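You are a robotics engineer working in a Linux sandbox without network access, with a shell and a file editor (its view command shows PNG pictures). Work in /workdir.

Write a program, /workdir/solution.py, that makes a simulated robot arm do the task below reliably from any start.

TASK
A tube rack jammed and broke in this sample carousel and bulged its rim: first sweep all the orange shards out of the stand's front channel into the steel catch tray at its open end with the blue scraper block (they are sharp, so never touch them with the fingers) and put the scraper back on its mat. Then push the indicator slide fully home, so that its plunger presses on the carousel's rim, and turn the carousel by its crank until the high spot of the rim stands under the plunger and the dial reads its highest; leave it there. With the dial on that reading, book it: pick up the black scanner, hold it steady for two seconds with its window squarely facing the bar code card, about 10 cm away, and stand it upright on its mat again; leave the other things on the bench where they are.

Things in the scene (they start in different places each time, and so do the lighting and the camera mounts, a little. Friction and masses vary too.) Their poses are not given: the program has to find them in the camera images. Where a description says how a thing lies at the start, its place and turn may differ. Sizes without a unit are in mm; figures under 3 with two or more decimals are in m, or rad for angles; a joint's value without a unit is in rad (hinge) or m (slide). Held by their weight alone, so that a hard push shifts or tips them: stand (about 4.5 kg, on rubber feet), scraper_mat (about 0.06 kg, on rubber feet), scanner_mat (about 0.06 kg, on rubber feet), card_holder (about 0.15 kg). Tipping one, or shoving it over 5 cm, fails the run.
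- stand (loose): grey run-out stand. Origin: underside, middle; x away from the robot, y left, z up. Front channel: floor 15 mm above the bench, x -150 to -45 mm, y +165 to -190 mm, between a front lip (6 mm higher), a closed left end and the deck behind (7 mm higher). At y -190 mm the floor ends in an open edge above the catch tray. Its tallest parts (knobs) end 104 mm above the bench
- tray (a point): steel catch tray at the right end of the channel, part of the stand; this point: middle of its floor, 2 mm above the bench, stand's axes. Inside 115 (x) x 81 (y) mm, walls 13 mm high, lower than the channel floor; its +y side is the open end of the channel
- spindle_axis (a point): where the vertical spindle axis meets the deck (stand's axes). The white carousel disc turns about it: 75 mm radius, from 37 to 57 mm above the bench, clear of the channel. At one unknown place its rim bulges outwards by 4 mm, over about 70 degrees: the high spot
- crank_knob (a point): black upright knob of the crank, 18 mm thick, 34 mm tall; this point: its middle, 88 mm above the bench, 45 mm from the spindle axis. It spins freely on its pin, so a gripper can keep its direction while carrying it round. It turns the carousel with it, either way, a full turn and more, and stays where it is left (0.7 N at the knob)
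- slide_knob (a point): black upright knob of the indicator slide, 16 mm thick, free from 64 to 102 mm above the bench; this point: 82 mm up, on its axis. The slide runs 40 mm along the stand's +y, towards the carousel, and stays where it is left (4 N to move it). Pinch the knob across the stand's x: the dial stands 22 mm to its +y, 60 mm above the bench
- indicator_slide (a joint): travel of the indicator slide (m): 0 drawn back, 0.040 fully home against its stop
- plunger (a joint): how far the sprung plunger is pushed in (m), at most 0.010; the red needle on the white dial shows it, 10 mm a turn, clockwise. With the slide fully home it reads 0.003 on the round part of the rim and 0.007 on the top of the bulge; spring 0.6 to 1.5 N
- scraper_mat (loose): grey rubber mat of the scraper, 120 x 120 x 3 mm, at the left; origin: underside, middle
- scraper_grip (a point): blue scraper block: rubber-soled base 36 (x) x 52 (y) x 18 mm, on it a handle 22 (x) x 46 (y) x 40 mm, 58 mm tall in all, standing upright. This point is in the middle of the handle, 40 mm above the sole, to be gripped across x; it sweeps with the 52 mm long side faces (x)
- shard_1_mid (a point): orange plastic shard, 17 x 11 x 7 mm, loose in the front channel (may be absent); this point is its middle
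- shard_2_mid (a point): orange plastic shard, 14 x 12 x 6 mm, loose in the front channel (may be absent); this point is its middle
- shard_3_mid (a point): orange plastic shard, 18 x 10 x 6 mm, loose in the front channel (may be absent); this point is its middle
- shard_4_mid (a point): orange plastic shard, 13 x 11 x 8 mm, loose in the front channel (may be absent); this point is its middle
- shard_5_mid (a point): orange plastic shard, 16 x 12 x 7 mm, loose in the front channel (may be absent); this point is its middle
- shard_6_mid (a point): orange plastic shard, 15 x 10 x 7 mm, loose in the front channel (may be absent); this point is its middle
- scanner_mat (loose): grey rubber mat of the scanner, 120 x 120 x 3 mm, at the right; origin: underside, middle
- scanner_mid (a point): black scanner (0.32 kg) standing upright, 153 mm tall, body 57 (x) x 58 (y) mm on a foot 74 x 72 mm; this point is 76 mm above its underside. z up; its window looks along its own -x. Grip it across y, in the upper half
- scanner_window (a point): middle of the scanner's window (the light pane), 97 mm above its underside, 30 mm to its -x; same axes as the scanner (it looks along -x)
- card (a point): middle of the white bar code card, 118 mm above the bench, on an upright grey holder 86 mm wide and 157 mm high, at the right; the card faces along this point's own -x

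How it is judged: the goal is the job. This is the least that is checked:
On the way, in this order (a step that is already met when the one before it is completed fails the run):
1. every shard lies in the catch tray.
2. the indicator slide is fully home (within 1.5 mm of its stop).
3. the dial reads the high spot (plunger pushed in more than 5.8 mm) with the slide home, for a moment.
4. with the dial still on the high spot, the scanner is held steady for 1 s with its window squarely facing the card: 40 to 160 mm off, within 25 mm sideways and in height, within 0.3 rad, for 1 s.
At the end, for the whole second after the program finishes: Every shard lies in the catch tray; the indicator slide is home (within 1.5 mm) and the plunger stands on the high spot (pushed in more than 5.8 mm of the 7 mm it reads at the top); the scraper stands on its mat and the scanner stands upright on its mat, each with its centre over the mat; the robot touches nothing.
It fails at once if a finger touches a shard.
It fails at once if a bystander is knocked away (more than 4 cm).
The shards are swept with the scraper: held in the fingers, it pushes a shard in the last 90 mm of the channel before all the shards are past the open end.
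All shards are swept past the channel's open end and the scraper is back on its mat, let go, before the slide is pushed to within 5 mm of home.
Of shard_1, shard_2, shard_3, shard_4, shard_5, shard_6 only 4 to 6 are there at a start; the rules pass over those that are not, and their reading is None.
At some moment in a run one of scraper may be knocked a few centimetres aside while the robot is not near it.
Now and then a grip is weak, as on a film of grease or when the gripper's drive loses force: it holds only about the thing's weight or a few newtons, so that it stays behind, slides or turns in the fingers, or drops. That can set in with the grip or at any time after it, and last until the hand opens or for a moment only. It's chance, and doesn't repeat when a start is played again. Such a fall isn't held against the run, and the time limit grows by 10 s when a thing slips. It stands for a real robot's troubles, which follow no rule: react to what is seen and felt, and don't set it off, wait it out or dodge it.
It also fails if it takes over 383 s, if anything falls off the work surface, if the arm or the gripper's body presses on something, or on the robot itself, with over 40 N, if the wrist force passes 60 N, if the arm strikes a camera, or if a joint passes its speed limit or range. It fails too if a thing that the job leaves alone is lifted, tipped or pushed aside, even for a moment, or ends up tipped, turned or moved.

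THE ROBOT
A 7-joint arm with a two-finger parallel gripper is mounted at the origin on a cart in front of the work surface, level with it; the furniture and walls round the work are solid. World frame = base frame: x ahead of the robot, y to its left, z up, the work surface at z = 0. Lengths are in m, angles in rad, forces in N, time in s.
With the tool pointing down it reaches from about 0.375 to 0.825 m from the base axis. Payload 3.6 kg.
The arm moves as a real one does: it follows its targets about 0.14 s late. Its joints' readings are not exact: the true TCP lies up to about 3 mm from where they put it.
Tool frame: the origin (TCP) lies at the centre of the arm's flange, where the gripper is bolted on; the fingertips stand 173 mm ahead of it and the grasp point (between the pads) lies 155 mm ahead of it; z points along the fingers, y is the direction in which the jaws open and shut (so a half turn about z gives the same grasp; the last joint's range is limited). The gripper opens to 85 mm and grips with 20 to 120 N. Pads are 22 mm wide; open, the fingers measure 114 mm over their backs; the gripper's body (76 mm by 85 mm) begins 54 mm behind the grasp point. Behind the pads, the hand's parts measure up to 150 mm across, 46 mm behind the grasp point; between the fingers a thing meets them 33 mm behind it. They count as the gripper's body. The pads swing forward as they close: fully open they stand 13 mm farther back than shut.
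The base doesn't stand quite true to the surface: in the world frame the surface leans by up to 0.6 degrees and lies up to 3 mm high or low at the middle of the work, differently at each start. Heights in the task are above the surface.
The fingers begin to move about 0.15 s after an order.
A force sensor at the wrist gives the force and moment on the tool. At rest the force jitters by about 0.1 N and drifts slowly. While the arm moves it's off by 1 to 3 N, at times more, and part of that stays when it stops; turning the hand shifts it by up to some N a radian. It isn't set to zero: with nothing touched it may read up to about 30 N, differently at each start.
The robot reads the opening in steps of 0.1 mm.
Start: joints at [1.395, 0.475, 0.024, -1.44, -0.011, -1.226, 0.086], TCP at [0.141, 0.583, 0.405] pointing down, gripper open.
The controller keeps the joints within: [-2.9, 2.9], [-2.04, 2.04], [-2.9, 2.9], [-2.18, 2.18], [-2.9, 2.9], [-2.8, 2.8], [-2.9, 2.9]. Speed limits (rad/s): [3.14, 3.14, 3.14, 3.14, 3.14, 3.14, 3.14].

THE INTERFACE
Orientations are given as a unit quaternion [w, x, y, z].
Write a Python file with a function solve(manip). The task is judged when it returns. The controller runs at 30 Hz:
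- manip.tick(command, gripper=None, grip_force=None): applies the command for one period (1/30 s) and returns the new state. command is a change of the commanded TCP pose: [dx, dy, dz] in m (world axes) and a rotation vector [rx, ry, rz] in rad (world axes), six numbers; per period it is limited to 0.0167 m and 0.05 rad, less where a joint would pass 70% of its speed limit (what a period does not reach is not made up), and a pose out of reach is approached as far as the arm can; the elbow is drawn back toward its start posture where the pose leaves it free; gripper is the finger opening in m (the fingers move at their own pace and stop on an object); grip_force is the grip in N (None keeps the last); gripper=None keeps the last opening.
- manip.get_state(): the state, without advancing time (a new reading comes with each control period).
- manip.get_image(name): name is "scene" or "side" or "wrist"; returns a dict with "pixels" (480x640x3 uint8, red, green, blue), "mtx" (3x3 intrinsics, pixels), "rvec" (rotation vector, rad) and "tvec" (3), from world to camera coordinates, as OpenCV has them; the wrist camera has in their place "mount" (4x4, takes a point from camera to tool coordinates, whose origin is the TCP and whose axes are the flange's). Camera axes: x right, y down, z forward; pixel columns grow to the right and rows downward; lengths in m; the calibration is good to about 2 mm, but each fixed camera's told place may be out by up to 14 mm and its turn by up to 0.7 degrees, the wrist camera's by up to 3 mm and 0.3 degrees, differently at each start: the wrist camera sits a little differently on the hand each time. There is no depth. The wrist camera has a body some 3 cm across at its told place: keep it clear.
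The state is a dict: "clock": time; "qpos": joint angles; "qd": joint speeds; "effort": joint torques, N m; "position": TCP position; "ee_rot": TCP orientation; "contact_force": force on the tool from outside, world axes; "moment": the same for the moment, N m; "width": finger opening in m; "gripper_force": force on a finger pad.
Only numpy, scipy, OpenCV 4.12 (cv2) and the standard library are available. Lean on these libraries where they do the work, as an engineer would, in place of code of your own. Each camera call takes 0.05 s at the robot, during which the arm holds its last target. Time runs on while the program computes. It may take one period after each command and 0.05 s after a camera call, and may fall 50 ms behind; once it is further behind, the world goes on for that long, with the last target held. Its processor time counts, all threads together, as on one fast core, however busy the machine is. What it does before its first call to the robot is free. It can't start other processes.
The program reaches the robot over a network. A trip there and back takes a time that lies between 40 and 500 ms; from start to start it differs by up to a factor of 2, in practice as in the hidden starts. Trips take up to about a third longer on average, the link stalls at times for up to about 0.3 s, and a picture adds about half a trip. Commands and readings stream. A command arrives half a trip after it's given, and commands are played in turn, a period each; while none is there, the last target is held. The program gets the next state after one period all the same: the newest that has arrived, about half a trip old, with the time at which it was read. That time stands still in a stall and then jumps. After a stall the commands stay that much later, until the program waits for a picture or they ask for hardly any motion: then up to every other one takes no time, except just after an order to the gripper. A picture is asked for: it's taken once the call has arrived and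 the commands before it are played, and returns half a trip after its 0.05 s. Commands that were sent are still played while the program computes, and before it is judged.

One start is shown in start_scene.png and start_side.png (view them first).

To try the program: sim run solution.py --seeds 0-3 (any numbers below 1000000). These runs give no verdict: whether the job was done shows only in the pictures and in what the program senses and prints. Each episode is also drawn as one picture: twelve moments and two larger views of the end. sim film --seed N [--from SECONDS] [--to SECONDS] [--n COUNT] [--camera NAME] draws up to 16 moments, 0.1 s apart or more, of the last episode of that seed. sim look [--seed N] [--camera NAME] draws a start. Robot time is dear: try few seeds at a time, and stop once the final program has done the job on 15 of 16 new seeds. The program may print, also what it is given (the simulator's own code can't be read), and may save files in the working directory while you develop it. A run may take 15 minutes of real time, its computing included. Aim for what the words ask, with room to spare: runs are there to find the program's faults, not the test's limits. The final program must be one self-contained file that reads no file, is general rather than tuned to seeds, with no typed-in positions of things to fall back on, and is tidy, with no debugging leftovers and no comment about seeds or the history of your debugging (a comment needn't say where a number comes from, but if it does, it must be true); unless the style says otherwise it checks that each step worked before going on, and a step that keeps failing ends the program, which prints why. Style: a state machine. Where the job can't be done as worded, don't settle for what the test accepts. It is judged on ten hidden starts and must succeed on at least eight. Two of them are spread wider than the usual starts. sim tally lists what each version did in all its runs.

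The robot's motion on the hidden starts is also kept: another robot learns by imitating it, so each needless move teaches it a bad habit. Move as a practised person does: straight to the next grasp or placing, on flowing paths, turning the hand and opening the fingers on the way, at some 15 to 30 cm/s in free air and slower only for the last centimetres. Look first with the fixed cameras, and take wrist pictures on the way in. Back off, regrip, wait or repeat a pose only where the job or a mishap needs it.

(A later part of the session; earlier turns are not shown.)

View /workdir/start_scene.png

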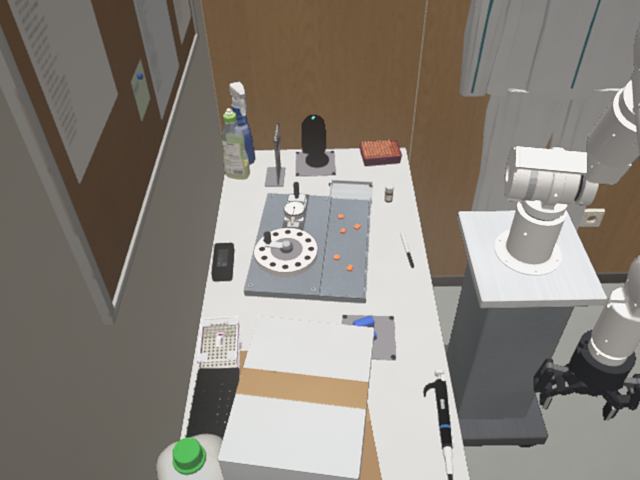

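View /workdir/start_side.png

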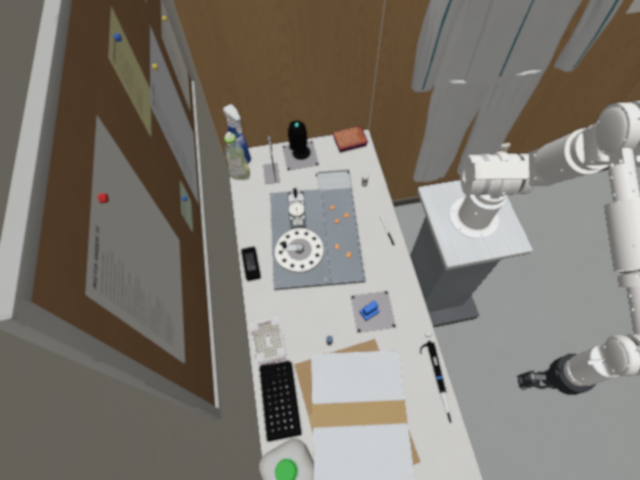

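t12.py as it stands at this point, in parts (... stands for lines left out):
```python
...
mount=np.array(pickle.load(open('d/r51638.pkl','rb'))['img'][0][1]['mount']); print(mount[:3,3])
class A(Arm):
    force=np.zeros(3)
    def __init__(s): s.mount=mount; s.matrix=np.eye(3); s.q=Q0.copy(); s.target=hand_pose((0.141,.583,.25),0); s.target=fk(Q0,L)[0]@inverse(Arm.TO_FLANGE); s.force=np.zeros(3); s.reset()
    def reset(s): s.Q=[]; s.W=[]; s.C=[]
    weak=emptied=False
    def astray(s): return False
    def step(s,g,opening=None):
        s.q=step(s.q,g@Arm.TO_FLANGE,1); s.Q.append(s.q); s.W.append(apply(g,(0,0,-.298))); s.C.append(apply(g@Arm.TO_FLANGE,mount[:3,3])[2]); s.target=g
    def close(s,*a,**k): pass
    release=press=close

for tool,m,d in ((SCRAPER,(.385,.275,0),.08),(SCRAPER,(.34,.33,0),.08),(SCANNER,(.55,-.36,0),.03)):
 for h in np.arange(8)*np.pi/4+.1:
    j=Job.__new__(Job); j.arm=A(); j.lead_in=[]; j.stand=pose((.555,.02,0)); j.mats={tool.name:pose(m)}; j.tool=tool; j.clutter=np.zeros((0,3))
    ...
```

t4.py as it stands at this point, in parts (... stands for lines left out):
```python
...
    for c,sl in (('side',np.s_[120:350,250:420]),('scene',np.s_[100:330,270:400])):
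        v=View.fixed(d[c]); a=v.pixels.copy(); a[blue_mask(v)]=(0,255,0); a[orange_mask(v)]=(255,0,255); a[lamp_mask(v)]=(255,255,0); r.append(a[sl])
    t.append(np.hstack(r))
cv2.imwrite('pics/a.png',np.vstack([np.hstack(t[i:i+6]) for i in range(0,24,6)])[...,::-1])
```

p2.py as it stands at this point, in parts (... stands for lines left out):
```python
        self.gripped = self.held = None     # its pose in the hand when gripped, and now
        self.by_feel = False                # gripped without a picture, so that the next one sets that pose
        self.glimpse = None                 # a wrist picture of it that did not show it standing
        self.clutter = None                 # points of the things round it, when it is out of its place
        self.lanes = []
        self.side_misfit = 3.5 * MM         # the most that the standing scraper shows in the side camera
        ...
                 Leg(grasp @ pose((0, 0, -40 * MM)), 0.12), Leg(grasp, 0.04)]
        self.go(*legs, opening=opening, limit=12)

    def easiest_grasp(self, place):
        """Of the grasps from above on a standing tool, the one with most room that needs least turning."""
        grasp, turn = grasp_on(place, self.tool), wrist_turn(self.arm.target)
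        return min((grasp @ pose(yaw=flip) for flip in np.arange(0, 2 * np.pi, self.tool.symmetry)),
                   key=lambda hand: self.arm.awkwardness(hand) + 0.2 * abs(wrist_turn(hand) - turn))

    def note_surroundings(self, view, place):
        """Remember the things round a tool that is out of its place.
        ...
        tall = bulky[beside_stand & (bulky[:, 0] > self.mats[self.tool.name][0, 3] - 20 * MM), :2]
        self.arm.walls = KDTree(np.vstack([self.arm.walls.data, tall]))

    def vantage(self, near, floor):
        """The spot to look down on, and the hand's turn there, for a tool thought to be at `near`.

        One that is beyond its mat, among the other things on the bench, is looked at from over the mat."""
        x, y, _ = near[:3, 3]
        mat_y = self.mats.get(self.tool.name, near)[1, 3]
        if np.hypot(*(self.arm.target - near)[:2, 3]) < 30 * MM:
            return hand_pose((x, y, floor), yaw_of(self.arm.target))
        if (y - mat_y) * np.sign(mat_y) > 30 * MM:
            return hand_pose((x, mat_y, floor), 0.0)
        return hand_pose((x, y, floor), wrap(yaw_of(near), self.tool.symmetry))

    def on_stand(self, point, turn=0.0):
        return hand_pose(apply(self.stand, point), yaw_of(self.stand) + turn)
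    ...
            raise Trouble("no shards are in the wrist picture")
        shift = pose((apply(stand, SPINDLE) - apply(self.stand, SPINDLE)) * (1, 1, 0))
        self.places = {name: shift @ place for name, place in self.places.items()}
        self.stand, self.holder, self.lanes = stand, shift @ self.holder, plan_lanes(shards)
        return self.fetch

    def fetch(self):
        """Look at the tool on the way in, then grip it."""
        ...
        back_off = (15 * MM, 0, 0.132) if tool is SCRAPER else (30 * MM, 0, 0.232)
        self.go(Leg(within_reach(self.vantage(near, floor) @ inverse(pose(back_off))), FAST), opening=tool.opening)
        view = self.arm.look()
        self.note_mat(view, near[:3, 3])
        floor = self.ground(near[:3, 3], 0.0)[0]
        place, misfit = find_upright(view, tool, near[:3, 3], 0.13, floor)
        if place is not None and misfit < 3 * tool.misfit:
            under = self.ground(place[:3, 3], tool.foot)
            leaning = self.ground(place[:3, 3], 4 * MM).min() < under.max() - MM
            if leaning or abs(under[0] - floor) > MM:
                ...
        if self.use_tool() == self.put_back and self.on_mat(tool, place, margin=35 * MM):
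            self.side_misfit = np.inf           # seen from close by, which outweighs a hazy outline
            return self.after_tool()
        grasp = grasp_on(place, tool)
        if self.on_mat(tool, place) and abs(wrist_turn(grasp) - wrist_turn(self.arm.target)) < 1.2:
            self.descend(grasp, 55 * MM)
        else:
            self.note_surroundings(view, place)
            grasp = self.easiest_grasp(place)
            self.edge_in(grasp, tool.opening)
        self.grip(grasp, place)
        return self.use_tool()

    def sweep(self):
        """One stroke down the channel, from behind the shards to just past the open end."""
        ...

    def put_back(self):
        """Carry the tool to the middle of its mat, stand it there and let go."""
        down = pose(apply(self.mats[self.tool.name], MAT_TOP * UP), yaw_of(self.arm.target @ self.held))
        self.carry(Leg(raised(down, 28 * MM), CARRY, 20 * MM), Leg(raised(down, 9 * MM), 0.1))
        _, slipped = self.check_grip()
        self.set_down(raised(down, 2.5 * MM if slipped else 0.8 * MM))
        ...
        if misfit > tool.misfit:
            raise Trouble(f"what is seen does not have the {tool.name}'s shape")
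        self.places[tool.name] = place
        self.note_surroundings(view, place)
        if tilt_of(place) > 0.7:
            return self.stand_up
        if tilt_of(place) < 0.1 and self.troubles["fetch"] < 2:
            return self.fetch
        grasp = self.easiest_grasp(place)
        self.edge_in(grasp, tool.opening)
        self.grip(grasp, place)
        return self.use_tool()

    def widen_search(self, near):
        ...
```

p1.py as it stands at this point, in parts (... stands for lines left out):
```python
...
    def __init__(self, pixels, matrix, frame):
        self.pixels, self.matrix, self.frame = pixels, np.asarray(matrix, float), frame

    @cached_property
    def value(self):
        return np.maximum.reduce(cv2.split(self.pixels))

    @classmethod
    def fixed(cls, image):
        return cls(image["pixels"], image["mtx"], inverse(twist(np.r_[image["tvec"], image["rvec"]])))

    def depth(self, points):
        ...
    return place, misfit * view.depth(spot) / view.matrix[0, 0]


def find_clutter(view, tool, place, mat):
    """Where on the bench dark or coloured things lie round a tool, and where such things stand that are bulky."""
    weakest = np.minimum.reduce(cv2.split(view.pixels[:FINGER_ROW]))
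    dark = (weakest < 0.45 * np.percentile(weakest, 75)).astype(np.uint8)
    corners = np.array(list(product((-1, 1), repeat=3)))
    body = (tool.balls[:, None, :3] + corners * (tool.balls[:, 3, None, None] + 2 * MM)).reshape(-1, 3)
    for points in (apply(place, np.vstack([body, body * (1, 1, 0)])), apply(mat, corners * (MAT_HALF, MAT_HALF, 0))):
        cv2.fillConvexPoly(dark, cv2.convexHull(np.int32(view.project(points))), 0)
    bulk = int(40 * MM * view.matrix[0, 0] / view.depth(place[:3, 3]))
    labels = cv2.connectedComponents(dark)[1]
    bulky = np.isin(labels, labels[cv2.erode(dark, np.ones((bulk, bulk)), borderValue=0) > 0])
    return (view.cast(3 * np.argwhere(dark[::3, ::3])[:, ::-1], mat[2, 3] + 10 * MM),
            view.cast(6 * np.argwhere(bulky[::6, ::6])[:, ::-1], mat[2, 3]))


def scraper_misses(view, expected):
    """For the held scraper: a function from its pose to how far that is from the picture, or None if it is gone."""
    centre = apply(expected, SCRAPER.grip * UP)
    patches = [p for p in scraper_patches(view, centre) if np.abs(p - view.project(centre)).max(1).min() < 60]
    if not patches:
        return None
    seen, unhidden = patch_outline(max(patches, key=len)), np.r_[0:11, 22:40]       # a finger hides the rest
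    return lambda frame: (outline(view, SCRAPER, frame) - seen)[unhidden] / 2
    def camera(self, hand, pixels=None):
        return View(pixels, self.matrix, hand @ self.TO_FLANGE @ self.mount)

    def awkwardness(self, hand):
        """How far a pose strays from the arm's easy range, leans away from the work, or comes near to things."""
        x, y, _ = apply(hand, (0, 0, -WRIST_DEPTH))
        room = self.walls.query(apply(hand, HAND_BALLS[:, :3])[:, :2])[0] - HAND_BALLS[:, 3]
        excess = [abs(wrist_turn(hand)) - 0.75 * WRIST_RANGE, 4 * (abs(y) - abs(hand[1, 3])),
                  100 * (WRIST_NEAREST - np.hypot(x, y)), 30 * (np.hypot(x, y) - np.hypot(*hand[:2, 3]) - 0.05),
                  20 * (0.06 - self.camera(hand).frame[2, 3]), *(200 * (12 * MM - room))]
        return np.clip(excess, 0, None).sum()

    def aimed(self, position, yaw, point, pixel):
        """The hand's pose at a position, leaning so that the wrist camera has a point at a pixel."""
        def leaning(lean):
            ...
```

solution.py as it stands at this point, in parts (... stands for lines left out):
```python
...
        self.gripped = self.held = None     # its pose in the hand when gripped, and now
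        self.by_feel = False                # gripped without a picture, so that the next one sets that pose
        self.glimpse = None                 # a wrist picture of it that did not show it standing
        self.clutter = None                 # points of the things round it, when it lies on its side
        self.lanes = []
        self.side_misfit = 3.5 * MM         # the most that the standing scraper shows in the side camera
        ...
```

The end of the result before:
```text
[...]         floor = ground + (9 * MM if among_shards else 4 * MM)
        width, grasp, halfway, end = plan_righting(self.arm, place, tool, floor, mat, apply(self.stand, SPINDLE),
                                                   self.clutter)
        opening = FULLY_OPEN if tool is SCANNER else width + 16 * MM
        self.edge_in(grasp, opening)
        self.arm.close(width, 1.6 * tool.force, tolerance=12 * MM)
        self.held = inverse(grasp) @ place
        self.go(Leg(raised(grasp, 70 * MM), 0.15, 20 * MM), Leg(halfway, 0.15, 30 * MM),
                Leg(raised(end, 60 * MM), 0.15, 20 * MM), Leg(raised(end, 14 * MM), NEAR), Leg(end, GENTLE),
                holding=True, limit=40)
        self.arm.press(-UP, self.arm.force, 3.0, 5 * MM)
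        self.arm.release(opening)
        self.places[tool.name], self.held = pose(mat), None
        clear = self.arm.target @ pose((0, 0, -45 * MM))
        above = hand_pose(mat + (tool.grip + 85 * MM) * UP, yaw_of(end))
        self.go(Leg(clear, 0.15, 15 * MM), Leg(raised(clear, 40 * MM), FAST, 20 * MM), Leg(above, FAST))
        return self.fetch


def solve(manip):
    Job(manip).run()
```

```bash
cd /workdir && sed -i 's/        if np.hypot(\*(self.arm.target - near)\[:2, 3\]) < 30 \* MM:/        if self.tool.name in self.mats and np.hypot(*(self.arm.target - near)[:2, 3]) < 30 * MM:/' p2.py && python3 - <<'E'
s=open('t12.py').read()
s=s[:s.index('for tool,m,d in')].replace("s.target=g\n","s.target=g; s.R.append((s.true.query(apply(g,HAND_BALLS[:,:3])[:,:2])[0]-HAND_BALLS[:,3]).min())\n").replace("s.Q=[];","s.Q=[]; s.R=[];")+'''
tool=SCRAPER
for m,c in (((.36,.34,0),(.43,.42)),((.385,.29,0),(.45,.37))):
 for h,d,up in ((1.57,.10,0),(1.4,.09,0),(1.9,.09,0),(-1.2,.08,0),(3,.05,0),(1.57,.075,1),(1.2,.07,1),(0,.07,1),(-1,.07,1),(3,.07,1)):
    j=Job.__new__(Job); j.arm=A(); j.lead_in=[]; j.stand=pose((.555,.02,0)); j.mats={tool.name:pose(m)}; j.tool=tool; j.clutter=np.zeros((0,3))
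    j.arm.walls=j.arm.true=KDTree(np.array(list(product(np.arange(0,.2,.004),repeat=2)))+c)
    if up: pl=pose(m+ring(h,d),.1)
    else: pl=pose(np.r_[m[:2],.02],rotation=Rotation.from_euler('ZYZ',(h,np.pi/2,np.pi/2)))@pose((0,0,d-.02))
    j.go(Leg(hand_pose((.5,0,.29),0),FAST)); j.arm.reset(); j.go(Leg(within_reach(j.vantage(pose(pl[:3,3]),0)@inverse(pose((.015,0,.132)))),FAST))
    ends=[]; _p=globals().get('_p',plan_righting); n=-1
    def plan_righting(*a): r=_p(*a); ends.append(r); return r
    if up: g=j.easiest_grasp(pl); j.edge_in(g,.05); info='yaw %.1f'%yaw_of(g)
    else:
      for n in range(4):
        j.places={tool.name:pl}; j.stand_up(); w,g,_,e=ends[-1]; pl=e@inverse(g)@pl
        if tilt_of(pl)<.1: break
      info=[(round(w*1e3),round(float(yaw_of(g)),1),round(float(np.pi-tilt_of(g)),1)) for w,g,_,e in ends]
    Q=np.array(j.arm.Q)
    print(h,up,'margin',(LIM-np.abs(Q).max(0))[[1,3,6]],'speed %.1f'%(np.abs(np.diff(Q,axis=0)).max()*30),'room %.0f at %.2f'%(min(j.arm.R)*1e3,np.argmin(j.arm.R)/len(Q)),'t %.0f'%(len(Q)/30),info)
'''
s=s.replace("s.mount=mount;","s.mount=mount; s.true=KDTree([[9,9]]);")
open('t21.py','w').write(s)
E
python3 t21.py; cat > t22.py <<'E'
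exec(open('p1.py').read()+open('p2.py').read()+open('off.py').read())
t=[]
for key,i in (('53528',21),('53528',4),('51822',4),('48575',17),('54522',12),('51699',4)):
    L,V,H=load(key); v=V[i]; near=v.cast((345,200),0.003)
    mat=find_mat(V[4],V[4].cast((345,200),0.003)); pl,m=find_fallen(v,sighting(v,SCRAPER,near),SCRAPER,mat[2,3])
    tt=time.process_time(); c,b=find_clutter(v,SCRAPER,pl,mat); print(time.process_time()-tt,mat[:2,3],b[b[:,0]>mat[0,3]-.02].min(0,initial=9)); im=v.pixels.copy()
    for q in v.project(c): cv2.circle(im,np.int32(q),0,(255,0,0))
    for q in v.project(b): cv2.circle(im,np.int32(q),1,(0,255,0))
    t.append(im)
cv2.imwrite('pics/a.png',np.vstack([np.hstack(t[:3]),np.hstack(t[3:])])[...,::-1])
E
python3 t22.py
```

View /workdir/pics/a.png

```text
[ 0.07 -0.02  0.03]
1.57 0 margin [0.94 0.01 1.01] speed 1.5 room 1 at 0.28 t 21 [(58, -0.0, 0.3), (45, -0.7, 0.7)]
0.0052793950000000756 [0.38 0.29] [ 0.45  0.34 -0.  ]
0.006664140999999901 [0.38 0.29] [ 0.45  0.38 -0.  ]
0.005295980000000089 [0.38 0.31] [ 0.45  0.38 -0.  ]
0.006006935999999907 [0.35 0.35] [0.45 0.38 0.  ]
0.005636572000000228 [0.34 0.33] [0.45 0.38 0.  ]
0.004351890000000136 [0.35 0.33] [9. 9. 9.]
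Traceback (most recent call last):
  File "/workdir/t21.py", line 32, in <module>
    j.places={tool.name:pl}; j.stand_up(); w,g,_,e=ends[-1]; pl=e@inverse(g)@pl
                             ~~~~~~~~~~^^
  File "<string>", line 1532, in stand_up
  File "<string>", line 1035, in go
  File "<string>", line 803, in move
Trouble: the wrist cannot turn that far
```

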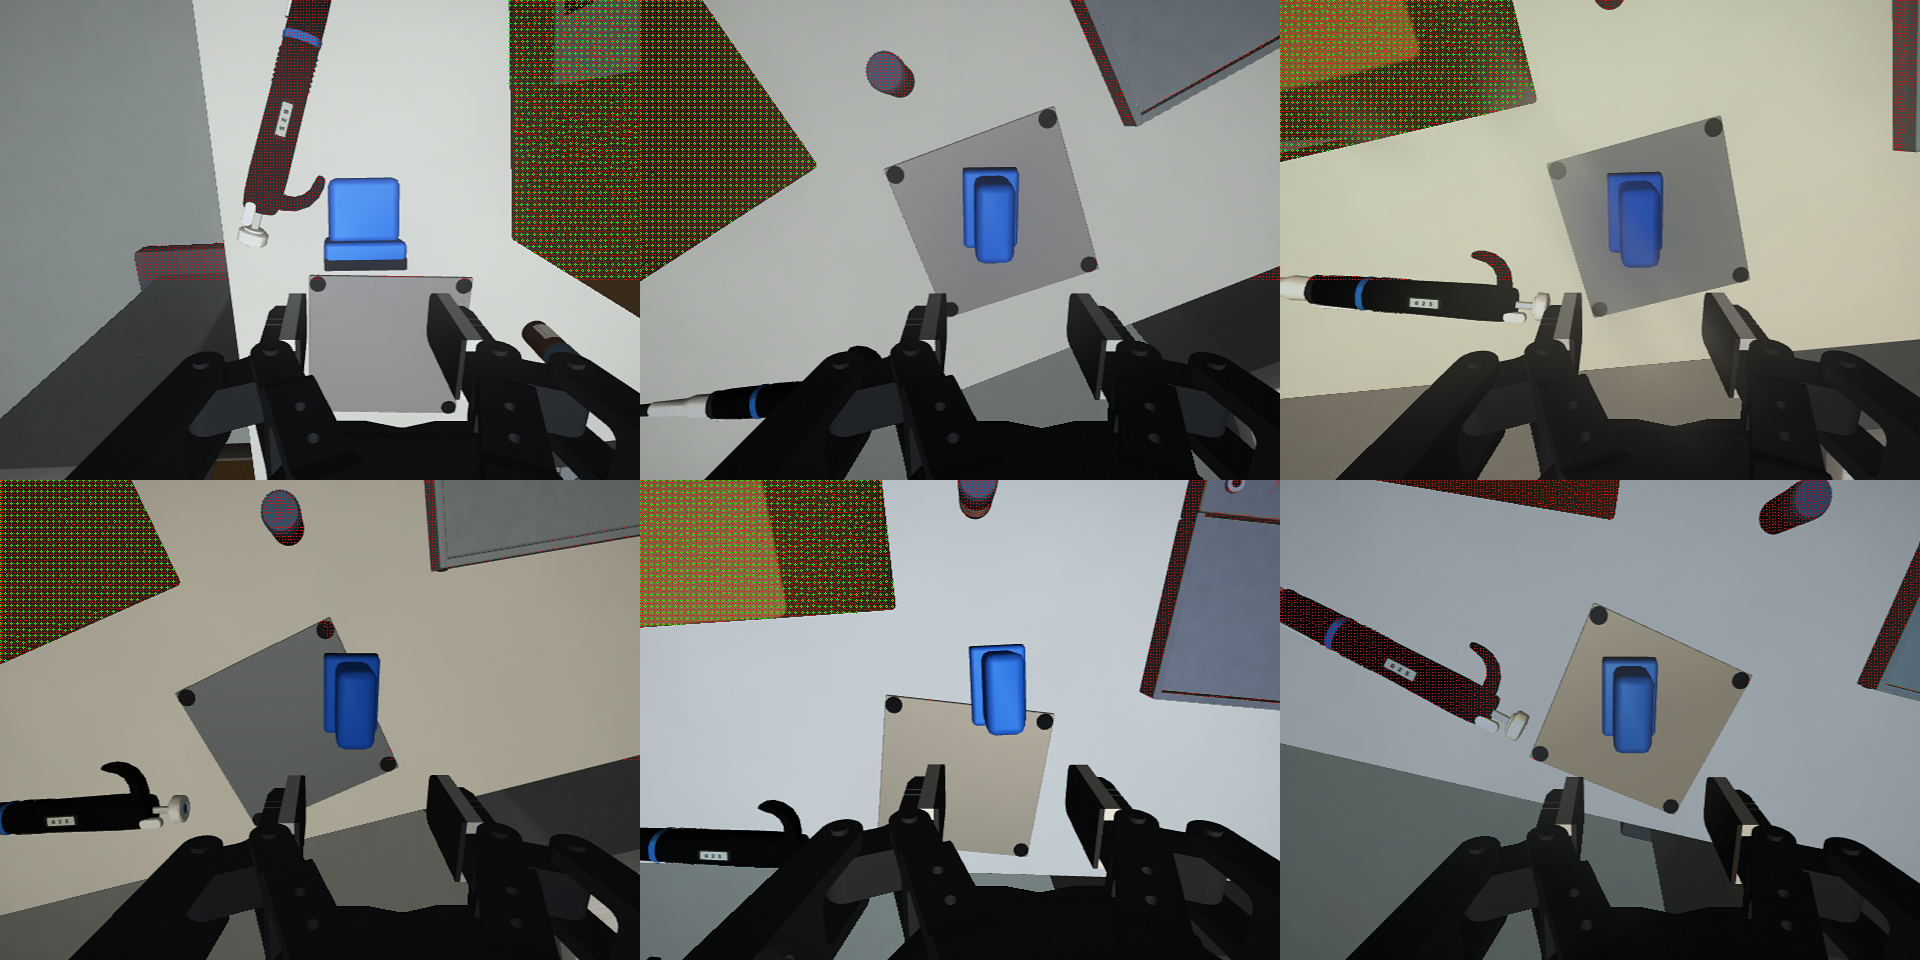

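```bash
cd /workdir && python3 - <<'E'
def rep(s,a,b):
    assert s.count(a)==1,(a,s.count(a)); return s.replace(a,b)
s=open('p1.py').read()
a=s.index('def find_clutter'); b=s.index('def scraper_misses')
s=s[:a]+'''def find_clutter(view, tool, place, mat):
    """Points of the dark or coloured things on the bench, apart from a tool and its mat."""
    dark = (np.minimum.reduce(view.relative_colours) < 0.45).astype(np.uint8)
    corners = np.array(list(product((-1, 1), repeat=3)))
    body = (tool.balls[:, None, :3] + corners * (tool.balls[:, 3, None, None] + 2 * MM)).reshape(-1, 3)
    for points in (apply(place, np.vstack([body, body * (1, 1, 0)])), apply(mat, corners * (MAT_HALF, MAT_HALF, 0))):
        cv2.fillConvexPoly(dark, cv2.convexHull(np.int32(view.project(points))), 0)
    return view.cast(3 * np.argwhere(dark[::3, ::3])[:, ::-1], mat[2, 3] + 10 * MM)


def find_cartons(view, near):
    """Points of the bench, at the height of `near`, that bulky brown things stand on or hide."""
    red, _, blue = view.relative_colours
    brown = (blue < 0.72 * red).astype(np.uint8)
    bulk = int(30 * MM * view.matrix[0, 0] / view.depth(near))
    labels = cv2.connectedComponents(brown)[1]
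    bulky = np.isin(labels[::4, ::4], labels[cv2.erode(brown, np.ones((bulk, bulk))) > 0])
    return view.cast(4 * np.argwhere(bulky)[:, ::-1], near[2])


'''+s[b:]
s=rep(s,'''    @classmethod
    def fixed''','''    @cached_property
    def relative_colours(self):
        """Red, green and blue above the fingers, each as a share of the bench's."""
        return [channel[:FINGER_ROW] / np.percentile(channel[:FINGER_ROW:4, ::4], 75) for channel in self.channels()]

    @classmethod
    def fixed''')
s=rep(s,'''        excess = [abs(wrist_turn(hand)) - 0.75 * WRIST_RANGE, 4 * (abs(y) - abs(hand[1, 3])),
''','''        turn = abs(wrist_turn(hand)) / WRIST_RANGE
        excess = [2.5 * (turn - 0.75), 1000 * (turn - 0.97), 4 * (abs(y) - abs(hand[1, 3])),
''')
s=rep(s,'''    def awkwardness(self''','''    def avoid(self, points):
        self.walls = KDTree(np.vstack([self.walls.data, points[:, :2]]))

    def awkwardness(self''')
s=rep(s,'''    def aimed(self''','''    def roomiest(self, hand, skews, flips=(0.0,)):
        """A pose turned about the fingers by one of the skews and flips, if that gives it more room."""
        now = wrist_turn(self.target)
        options = [(hand @ pose(yaw=skew + flip), skew) for skew, flip in product(skews, flips)]
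        return min(options, key=lambda option: self.awkwardness(option[0]) + 3 * abs(option[1])
                   + 0.7 * abs(wrist_turn(option[0]) - now))[0]

    def aimed(self''')
open('p1.py','w').write(s)

s=open('p2.py').read()
a=s.index("    def easiest_grasp"); b=s.index("    def vantage")
s=s[:a]+'''    def easiest_grasp(self, place):
        """The grasp from above on a standing tool. The scraper may be taken askew, since the pads square it."""
        grasp = grasp_on(place, self.tool)
        return self.arm.roomiest(grasp, np.linspace(-0.4, 0.4, 5), (0.0, np.pi)) if self.tool is SCRAPER else grasp

'''+s[b:]
s=rep(s,'''        if (y - mat_y) * np.sign(mat_y) > 30 * MM:
            return hand_pose((x, mat_y, floor), 0.0)
        return hand_pose((x, y, floor), wrap(yaw_of(near), self.tool.symmetry))
''','''        beyond = (y - mat_y) * np.sign(mat_y) > 30 * MM
        hand = hand_pose((x, mat_y if beyond else y, floor), 0.0 if beyond else wrap(yaw_of(near), self.tool.symmetry))
        return self.arm.roomiest(raised(hand, 0.1), np.linspace(-0.6, 0.6, 7)) @ pose((0, 0, 0.1))
''')
s=rep(s,'''        grasp = grasp_on(place, tool)
        if self.on_mat(tool, place) and abs(wrist_turn(grasp) - wrist_turn(self.arm.target)) < 1.2:
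            self.descend(grasp, 55 * MM)
        else:
            self.note_surroundings(view, place)
            grasp = self.easiest_grasp(place)
''','''        grasp = self.easiest_grasp(place)
        if self.on_mat(tool, place, margin=0.0) and abs(wrist_turn(grasp) - wrist_turn(self.arm.target)) < 1.2:
            self.descend(grasp, 55 * MM)
        else:
''')
s=rep(s,'''        self.note_surroundings(view, place)
        if tilt_of(place) > 0.7:
''','''        if tilt_of(place) > 0.7:
            self.clutter = find_clutter(view, tool, place, self.mats[tool.name])
''')
s=rep(s,"# points of the things round it, when it is out of its place","# points of the things round it, when it lies on its side")
s=rep(s,'''        self.stand, self.holder, self.lanes = stand, shift @ self.holder, plan_lanes(shards)
''','''        self.stand, self.holder, self.lanes = stand, shift @ self.holder, plan_lanes(shards)
        self.arm.avoid(find_cartons(view, np.r_[spot[:2], stand[2, 3]]))
''')
s=rep(s,'''        self.note_mat(view, near[:3, 3])
        floor = self.ground(near[:3, 3], 0.0)[0]
''','''        self.note_mat(view, near[:3, 3])
        if tool is SCRAPER:
            self.arm.avoid(find_cartons(view, self.mats[tool.name][:3, 3]))
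        floor = self.ground(near[:3, 3], 0.0)[0]
''')
s=rep(s,'''        down = pose(apply(self.mats[self.tool.name], MAT_TOP * UP), yaw_of(self.arm.target @ self.held))
''','''        spot = apply(self.mats[self.tool.name], MAT_TOP * UP)
        hand = pose(spot, yaw_of(self.arm.target @ self.held)) @ inverse(self.held)
        down = pose(spot, yaw_of(self.arm.roomiest(hand, np.linspace(-0.6, 0.6, 7)) @ self.held))
''')
open('p2.py','w').write(s)
E
sed -i 's/(((.36,.34,0),(.43,.42)),((.385,.29,0),(.45,.37)))/(((.37,.33,0),(.445,.38)),((.385,.29,0),(.45,.38)),((.34,.35,0),(.45,.38)))/; s/(3,.07,1))/(3,.07,1),(.8,.02,1))/' t21.py; python3 t21.py; cat > t22.py <<'E'
exec(open('p1.py').read()+open('p2.py').read()+open('off.py').read())
t=[]
for key,i in (('53528',3),('51822',3),('48575',3),('54522',3),('51699',3),('50946',3),('54471',3),('51699',4),('51822',4)):
    L,V,H=load(key); v=V[i]
    tt=time.process_time(); b=find_cartons(v,np.r_[H[i][:2,3],0]); print(time.process_time()-tt,b[np.linalg.norm(b-(.36,.3,0),axis=1).argmin()]*1e3); im=v.pixels.copy()
    for q in v.project(b): cv2.circle(im,np.int32(q),0,(0,255,0))
    t.append(im)
cv2.imwrite('pics/a.png',np.vstack([np.hstack(t[:3]),np.hstack(t[3:6]),np.hstack(t[6:])])[...,::-1])
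E
python3 t22.py
```

View /workdir/pics/a.png

```text
[ 0.07 -0.02  0.03]
1.57 0 margin [0.95 0.01 1.03] speed 1.2 room -3 at 0.29 t 21 [(58, -0.0, 0.3), (45, -0.7, 0.7)]
1.4 0 margin [0.92 0.02 0.97] speed 1.2 room -7 at 0.28 t 21 [(58, -0.2, 0.3), (45, -0.8, 0.7)]
1.9 0 margin [0.91 0.2  1.02] speed 1.2 room 12 at 0.27 t 24 [(45, 1.9, 0.3), (45, -0.8, 0.7)]
-1.2 0 margin [0.54 0.14 1.21] speed 1.5 room 15 at 1.00 t 13 [(45, -1.2, 0.5)]
3 0 margin [0.9  0.22 1.2 ] speed 1.1 room 8 at 0.98 t 17 [(45, -0.1, 0.0), (45, -0.6, 0.7)]
1.57 1 margin [1.45 0.17 0.67] speed 1.1 room -0 at 0.84 t 8 yaw -3.0
1.2 1 margin [1.43 0.17 0.81] speed 1.1 room -25 at 0.84 t 8 yaw 3.0
0 1 margin [1.3  0.47 2.35] speed 0.5 room -25 at 0.67 t 4 yaw -0.1
-1 1 margin [1.39 0.31 2.46] speed 0.5 room 40 at 0.66 t 4 yaw 0.1
3 1 margin [1.45 0.21 2.16] speed 0.6 room 56 at 0.69 t 4 yaw 0.1
0.8 1 margin [1.33 0.4  1.96] speed 0.7 room -4 at 0.68 t 4 yaw -0.3
1.57 0 margin [1.2  0.11 0.42] speed 1.7 room -3 at 0.21 t 26 [(58, -0.0, 0.3), (45, 1.6, 0.3), (45, 2.0, 0.5)]
1.4 0 margin [ 1.22 -0.03  0.35] speed 2.0 room 25 at 0.09 t 30 [(58, 3.0, 0.3), (45, 1.4, 0.3), (45, 2.3, 0.5)]
1.9 0 margin [1.08 0.18 0.25] speed 1.9 room 16 at 0.58 t 13 [(45, 1.9, 0.3)]
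-1.2 0 margin [0.64 0.3  0.97] speed 1.2 room 35 at 0.98 t 12 [(45, -1.2, 0.5)]
3 0 margin [1.24 0.03 0.15] speed 2.4 room 25 at 0.52 t 21 [(45, -0.1, 0.0), (45, 2.1, 0.5)]
1.57 1 margin [1.47 0.18 0.76] speed 1.1 room -8 at 0.83 t 7 yaw 3.0
1.2 1 margin [1.45 0.2  0.72] speed 1.1 room -28 at 0.84 t 8 yaw 3.0
0 1 margin [1.33 0.45 2.48] speed 0.5 room 15 at 0.60 t 4 yaw 0.1
-1 1 margin [1.4  0.29 2.55] speed 0.5 room 76 at 0.64 t 4 yaw 0.1
3 1 margin [1.47 0.16 2.25] speed 0.6 room 63 at 0.68 t 4 yaw 0.1
0.8 1 margin [1.38 0.34 2.39] speed 0.5 room 16 at 0.67 t 4 yaw 0.1
1.57 0 margin [ 0.13 -0.05  1.57] speed 1.4 room 24 at 1.00 t 14 [(45, 1.6, 0.3)]
1.4 0 margin [1.22 0.05 0.26] speed 2.3 room 21 at 0.09 t 20 [(45, 1.4, 0.3), (45, 2.3, 0.5)]
1.9 0 margin [1.08 0.09 0.15] speed 2.2 room 39 at 0.61 t 13 [(45, 1.9, 0.3)]
-1.2 0 margin [0.56 0.17 1.12] speed 1.5 room 27 at 1.00 t 13 [(45, -1.2, 0.5)]
3 0 margin [ 1.21 -0.15  0.42] speed 1.8 room 21 at 0.67 t 15 [(45, 3.0, 0.5)]
1.57 1 margin [1.33 0.32 2.22] speed 0.6 room 20 at 0.71 t 4 yaw 0.1
1.2 1 margin [1.34 0.34 2.64] speed 0.5 room 10 at 0.71 t 4 yaw 0.5
0 1 margin [1.44 0.19 0.79] speed 1.1 room -25 at 0.85 t 8 yaw 3.0
-1 1 margin [1.41 0.27 2.38] speed 0.5 room 40 at 0.67 t 4 yaw 0.1
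3 1 margin [1.46 0.19 2.06] speed 0.6 room 81 at 0.41 t 4 yaw 0.1
0.8 1 margin [1.39 0.34 2.52] speed 0.5 room 13 at 0.69 t 4 yaw 0.3
0.012035167000000069 [461.96 397.36   0.  ]
0.009337276999999977 [466.59 381.21   0.  ]
0.006145991000000128 [469.42 378.96   0.  ]
0.006039349000000138 [467.41 380.77   0.  ]
0.005712165000000047 [468.8  377.57   0.  ]
0.005895028999999941 [466.32 379.83   0.  ]
0.007523175999999854 [465.28 381.56   0.  ]
0.007245751999999994 [467.16 381.51   0.  ]
0.0061954020000001275 [491.59 385.16   0.  ]
```

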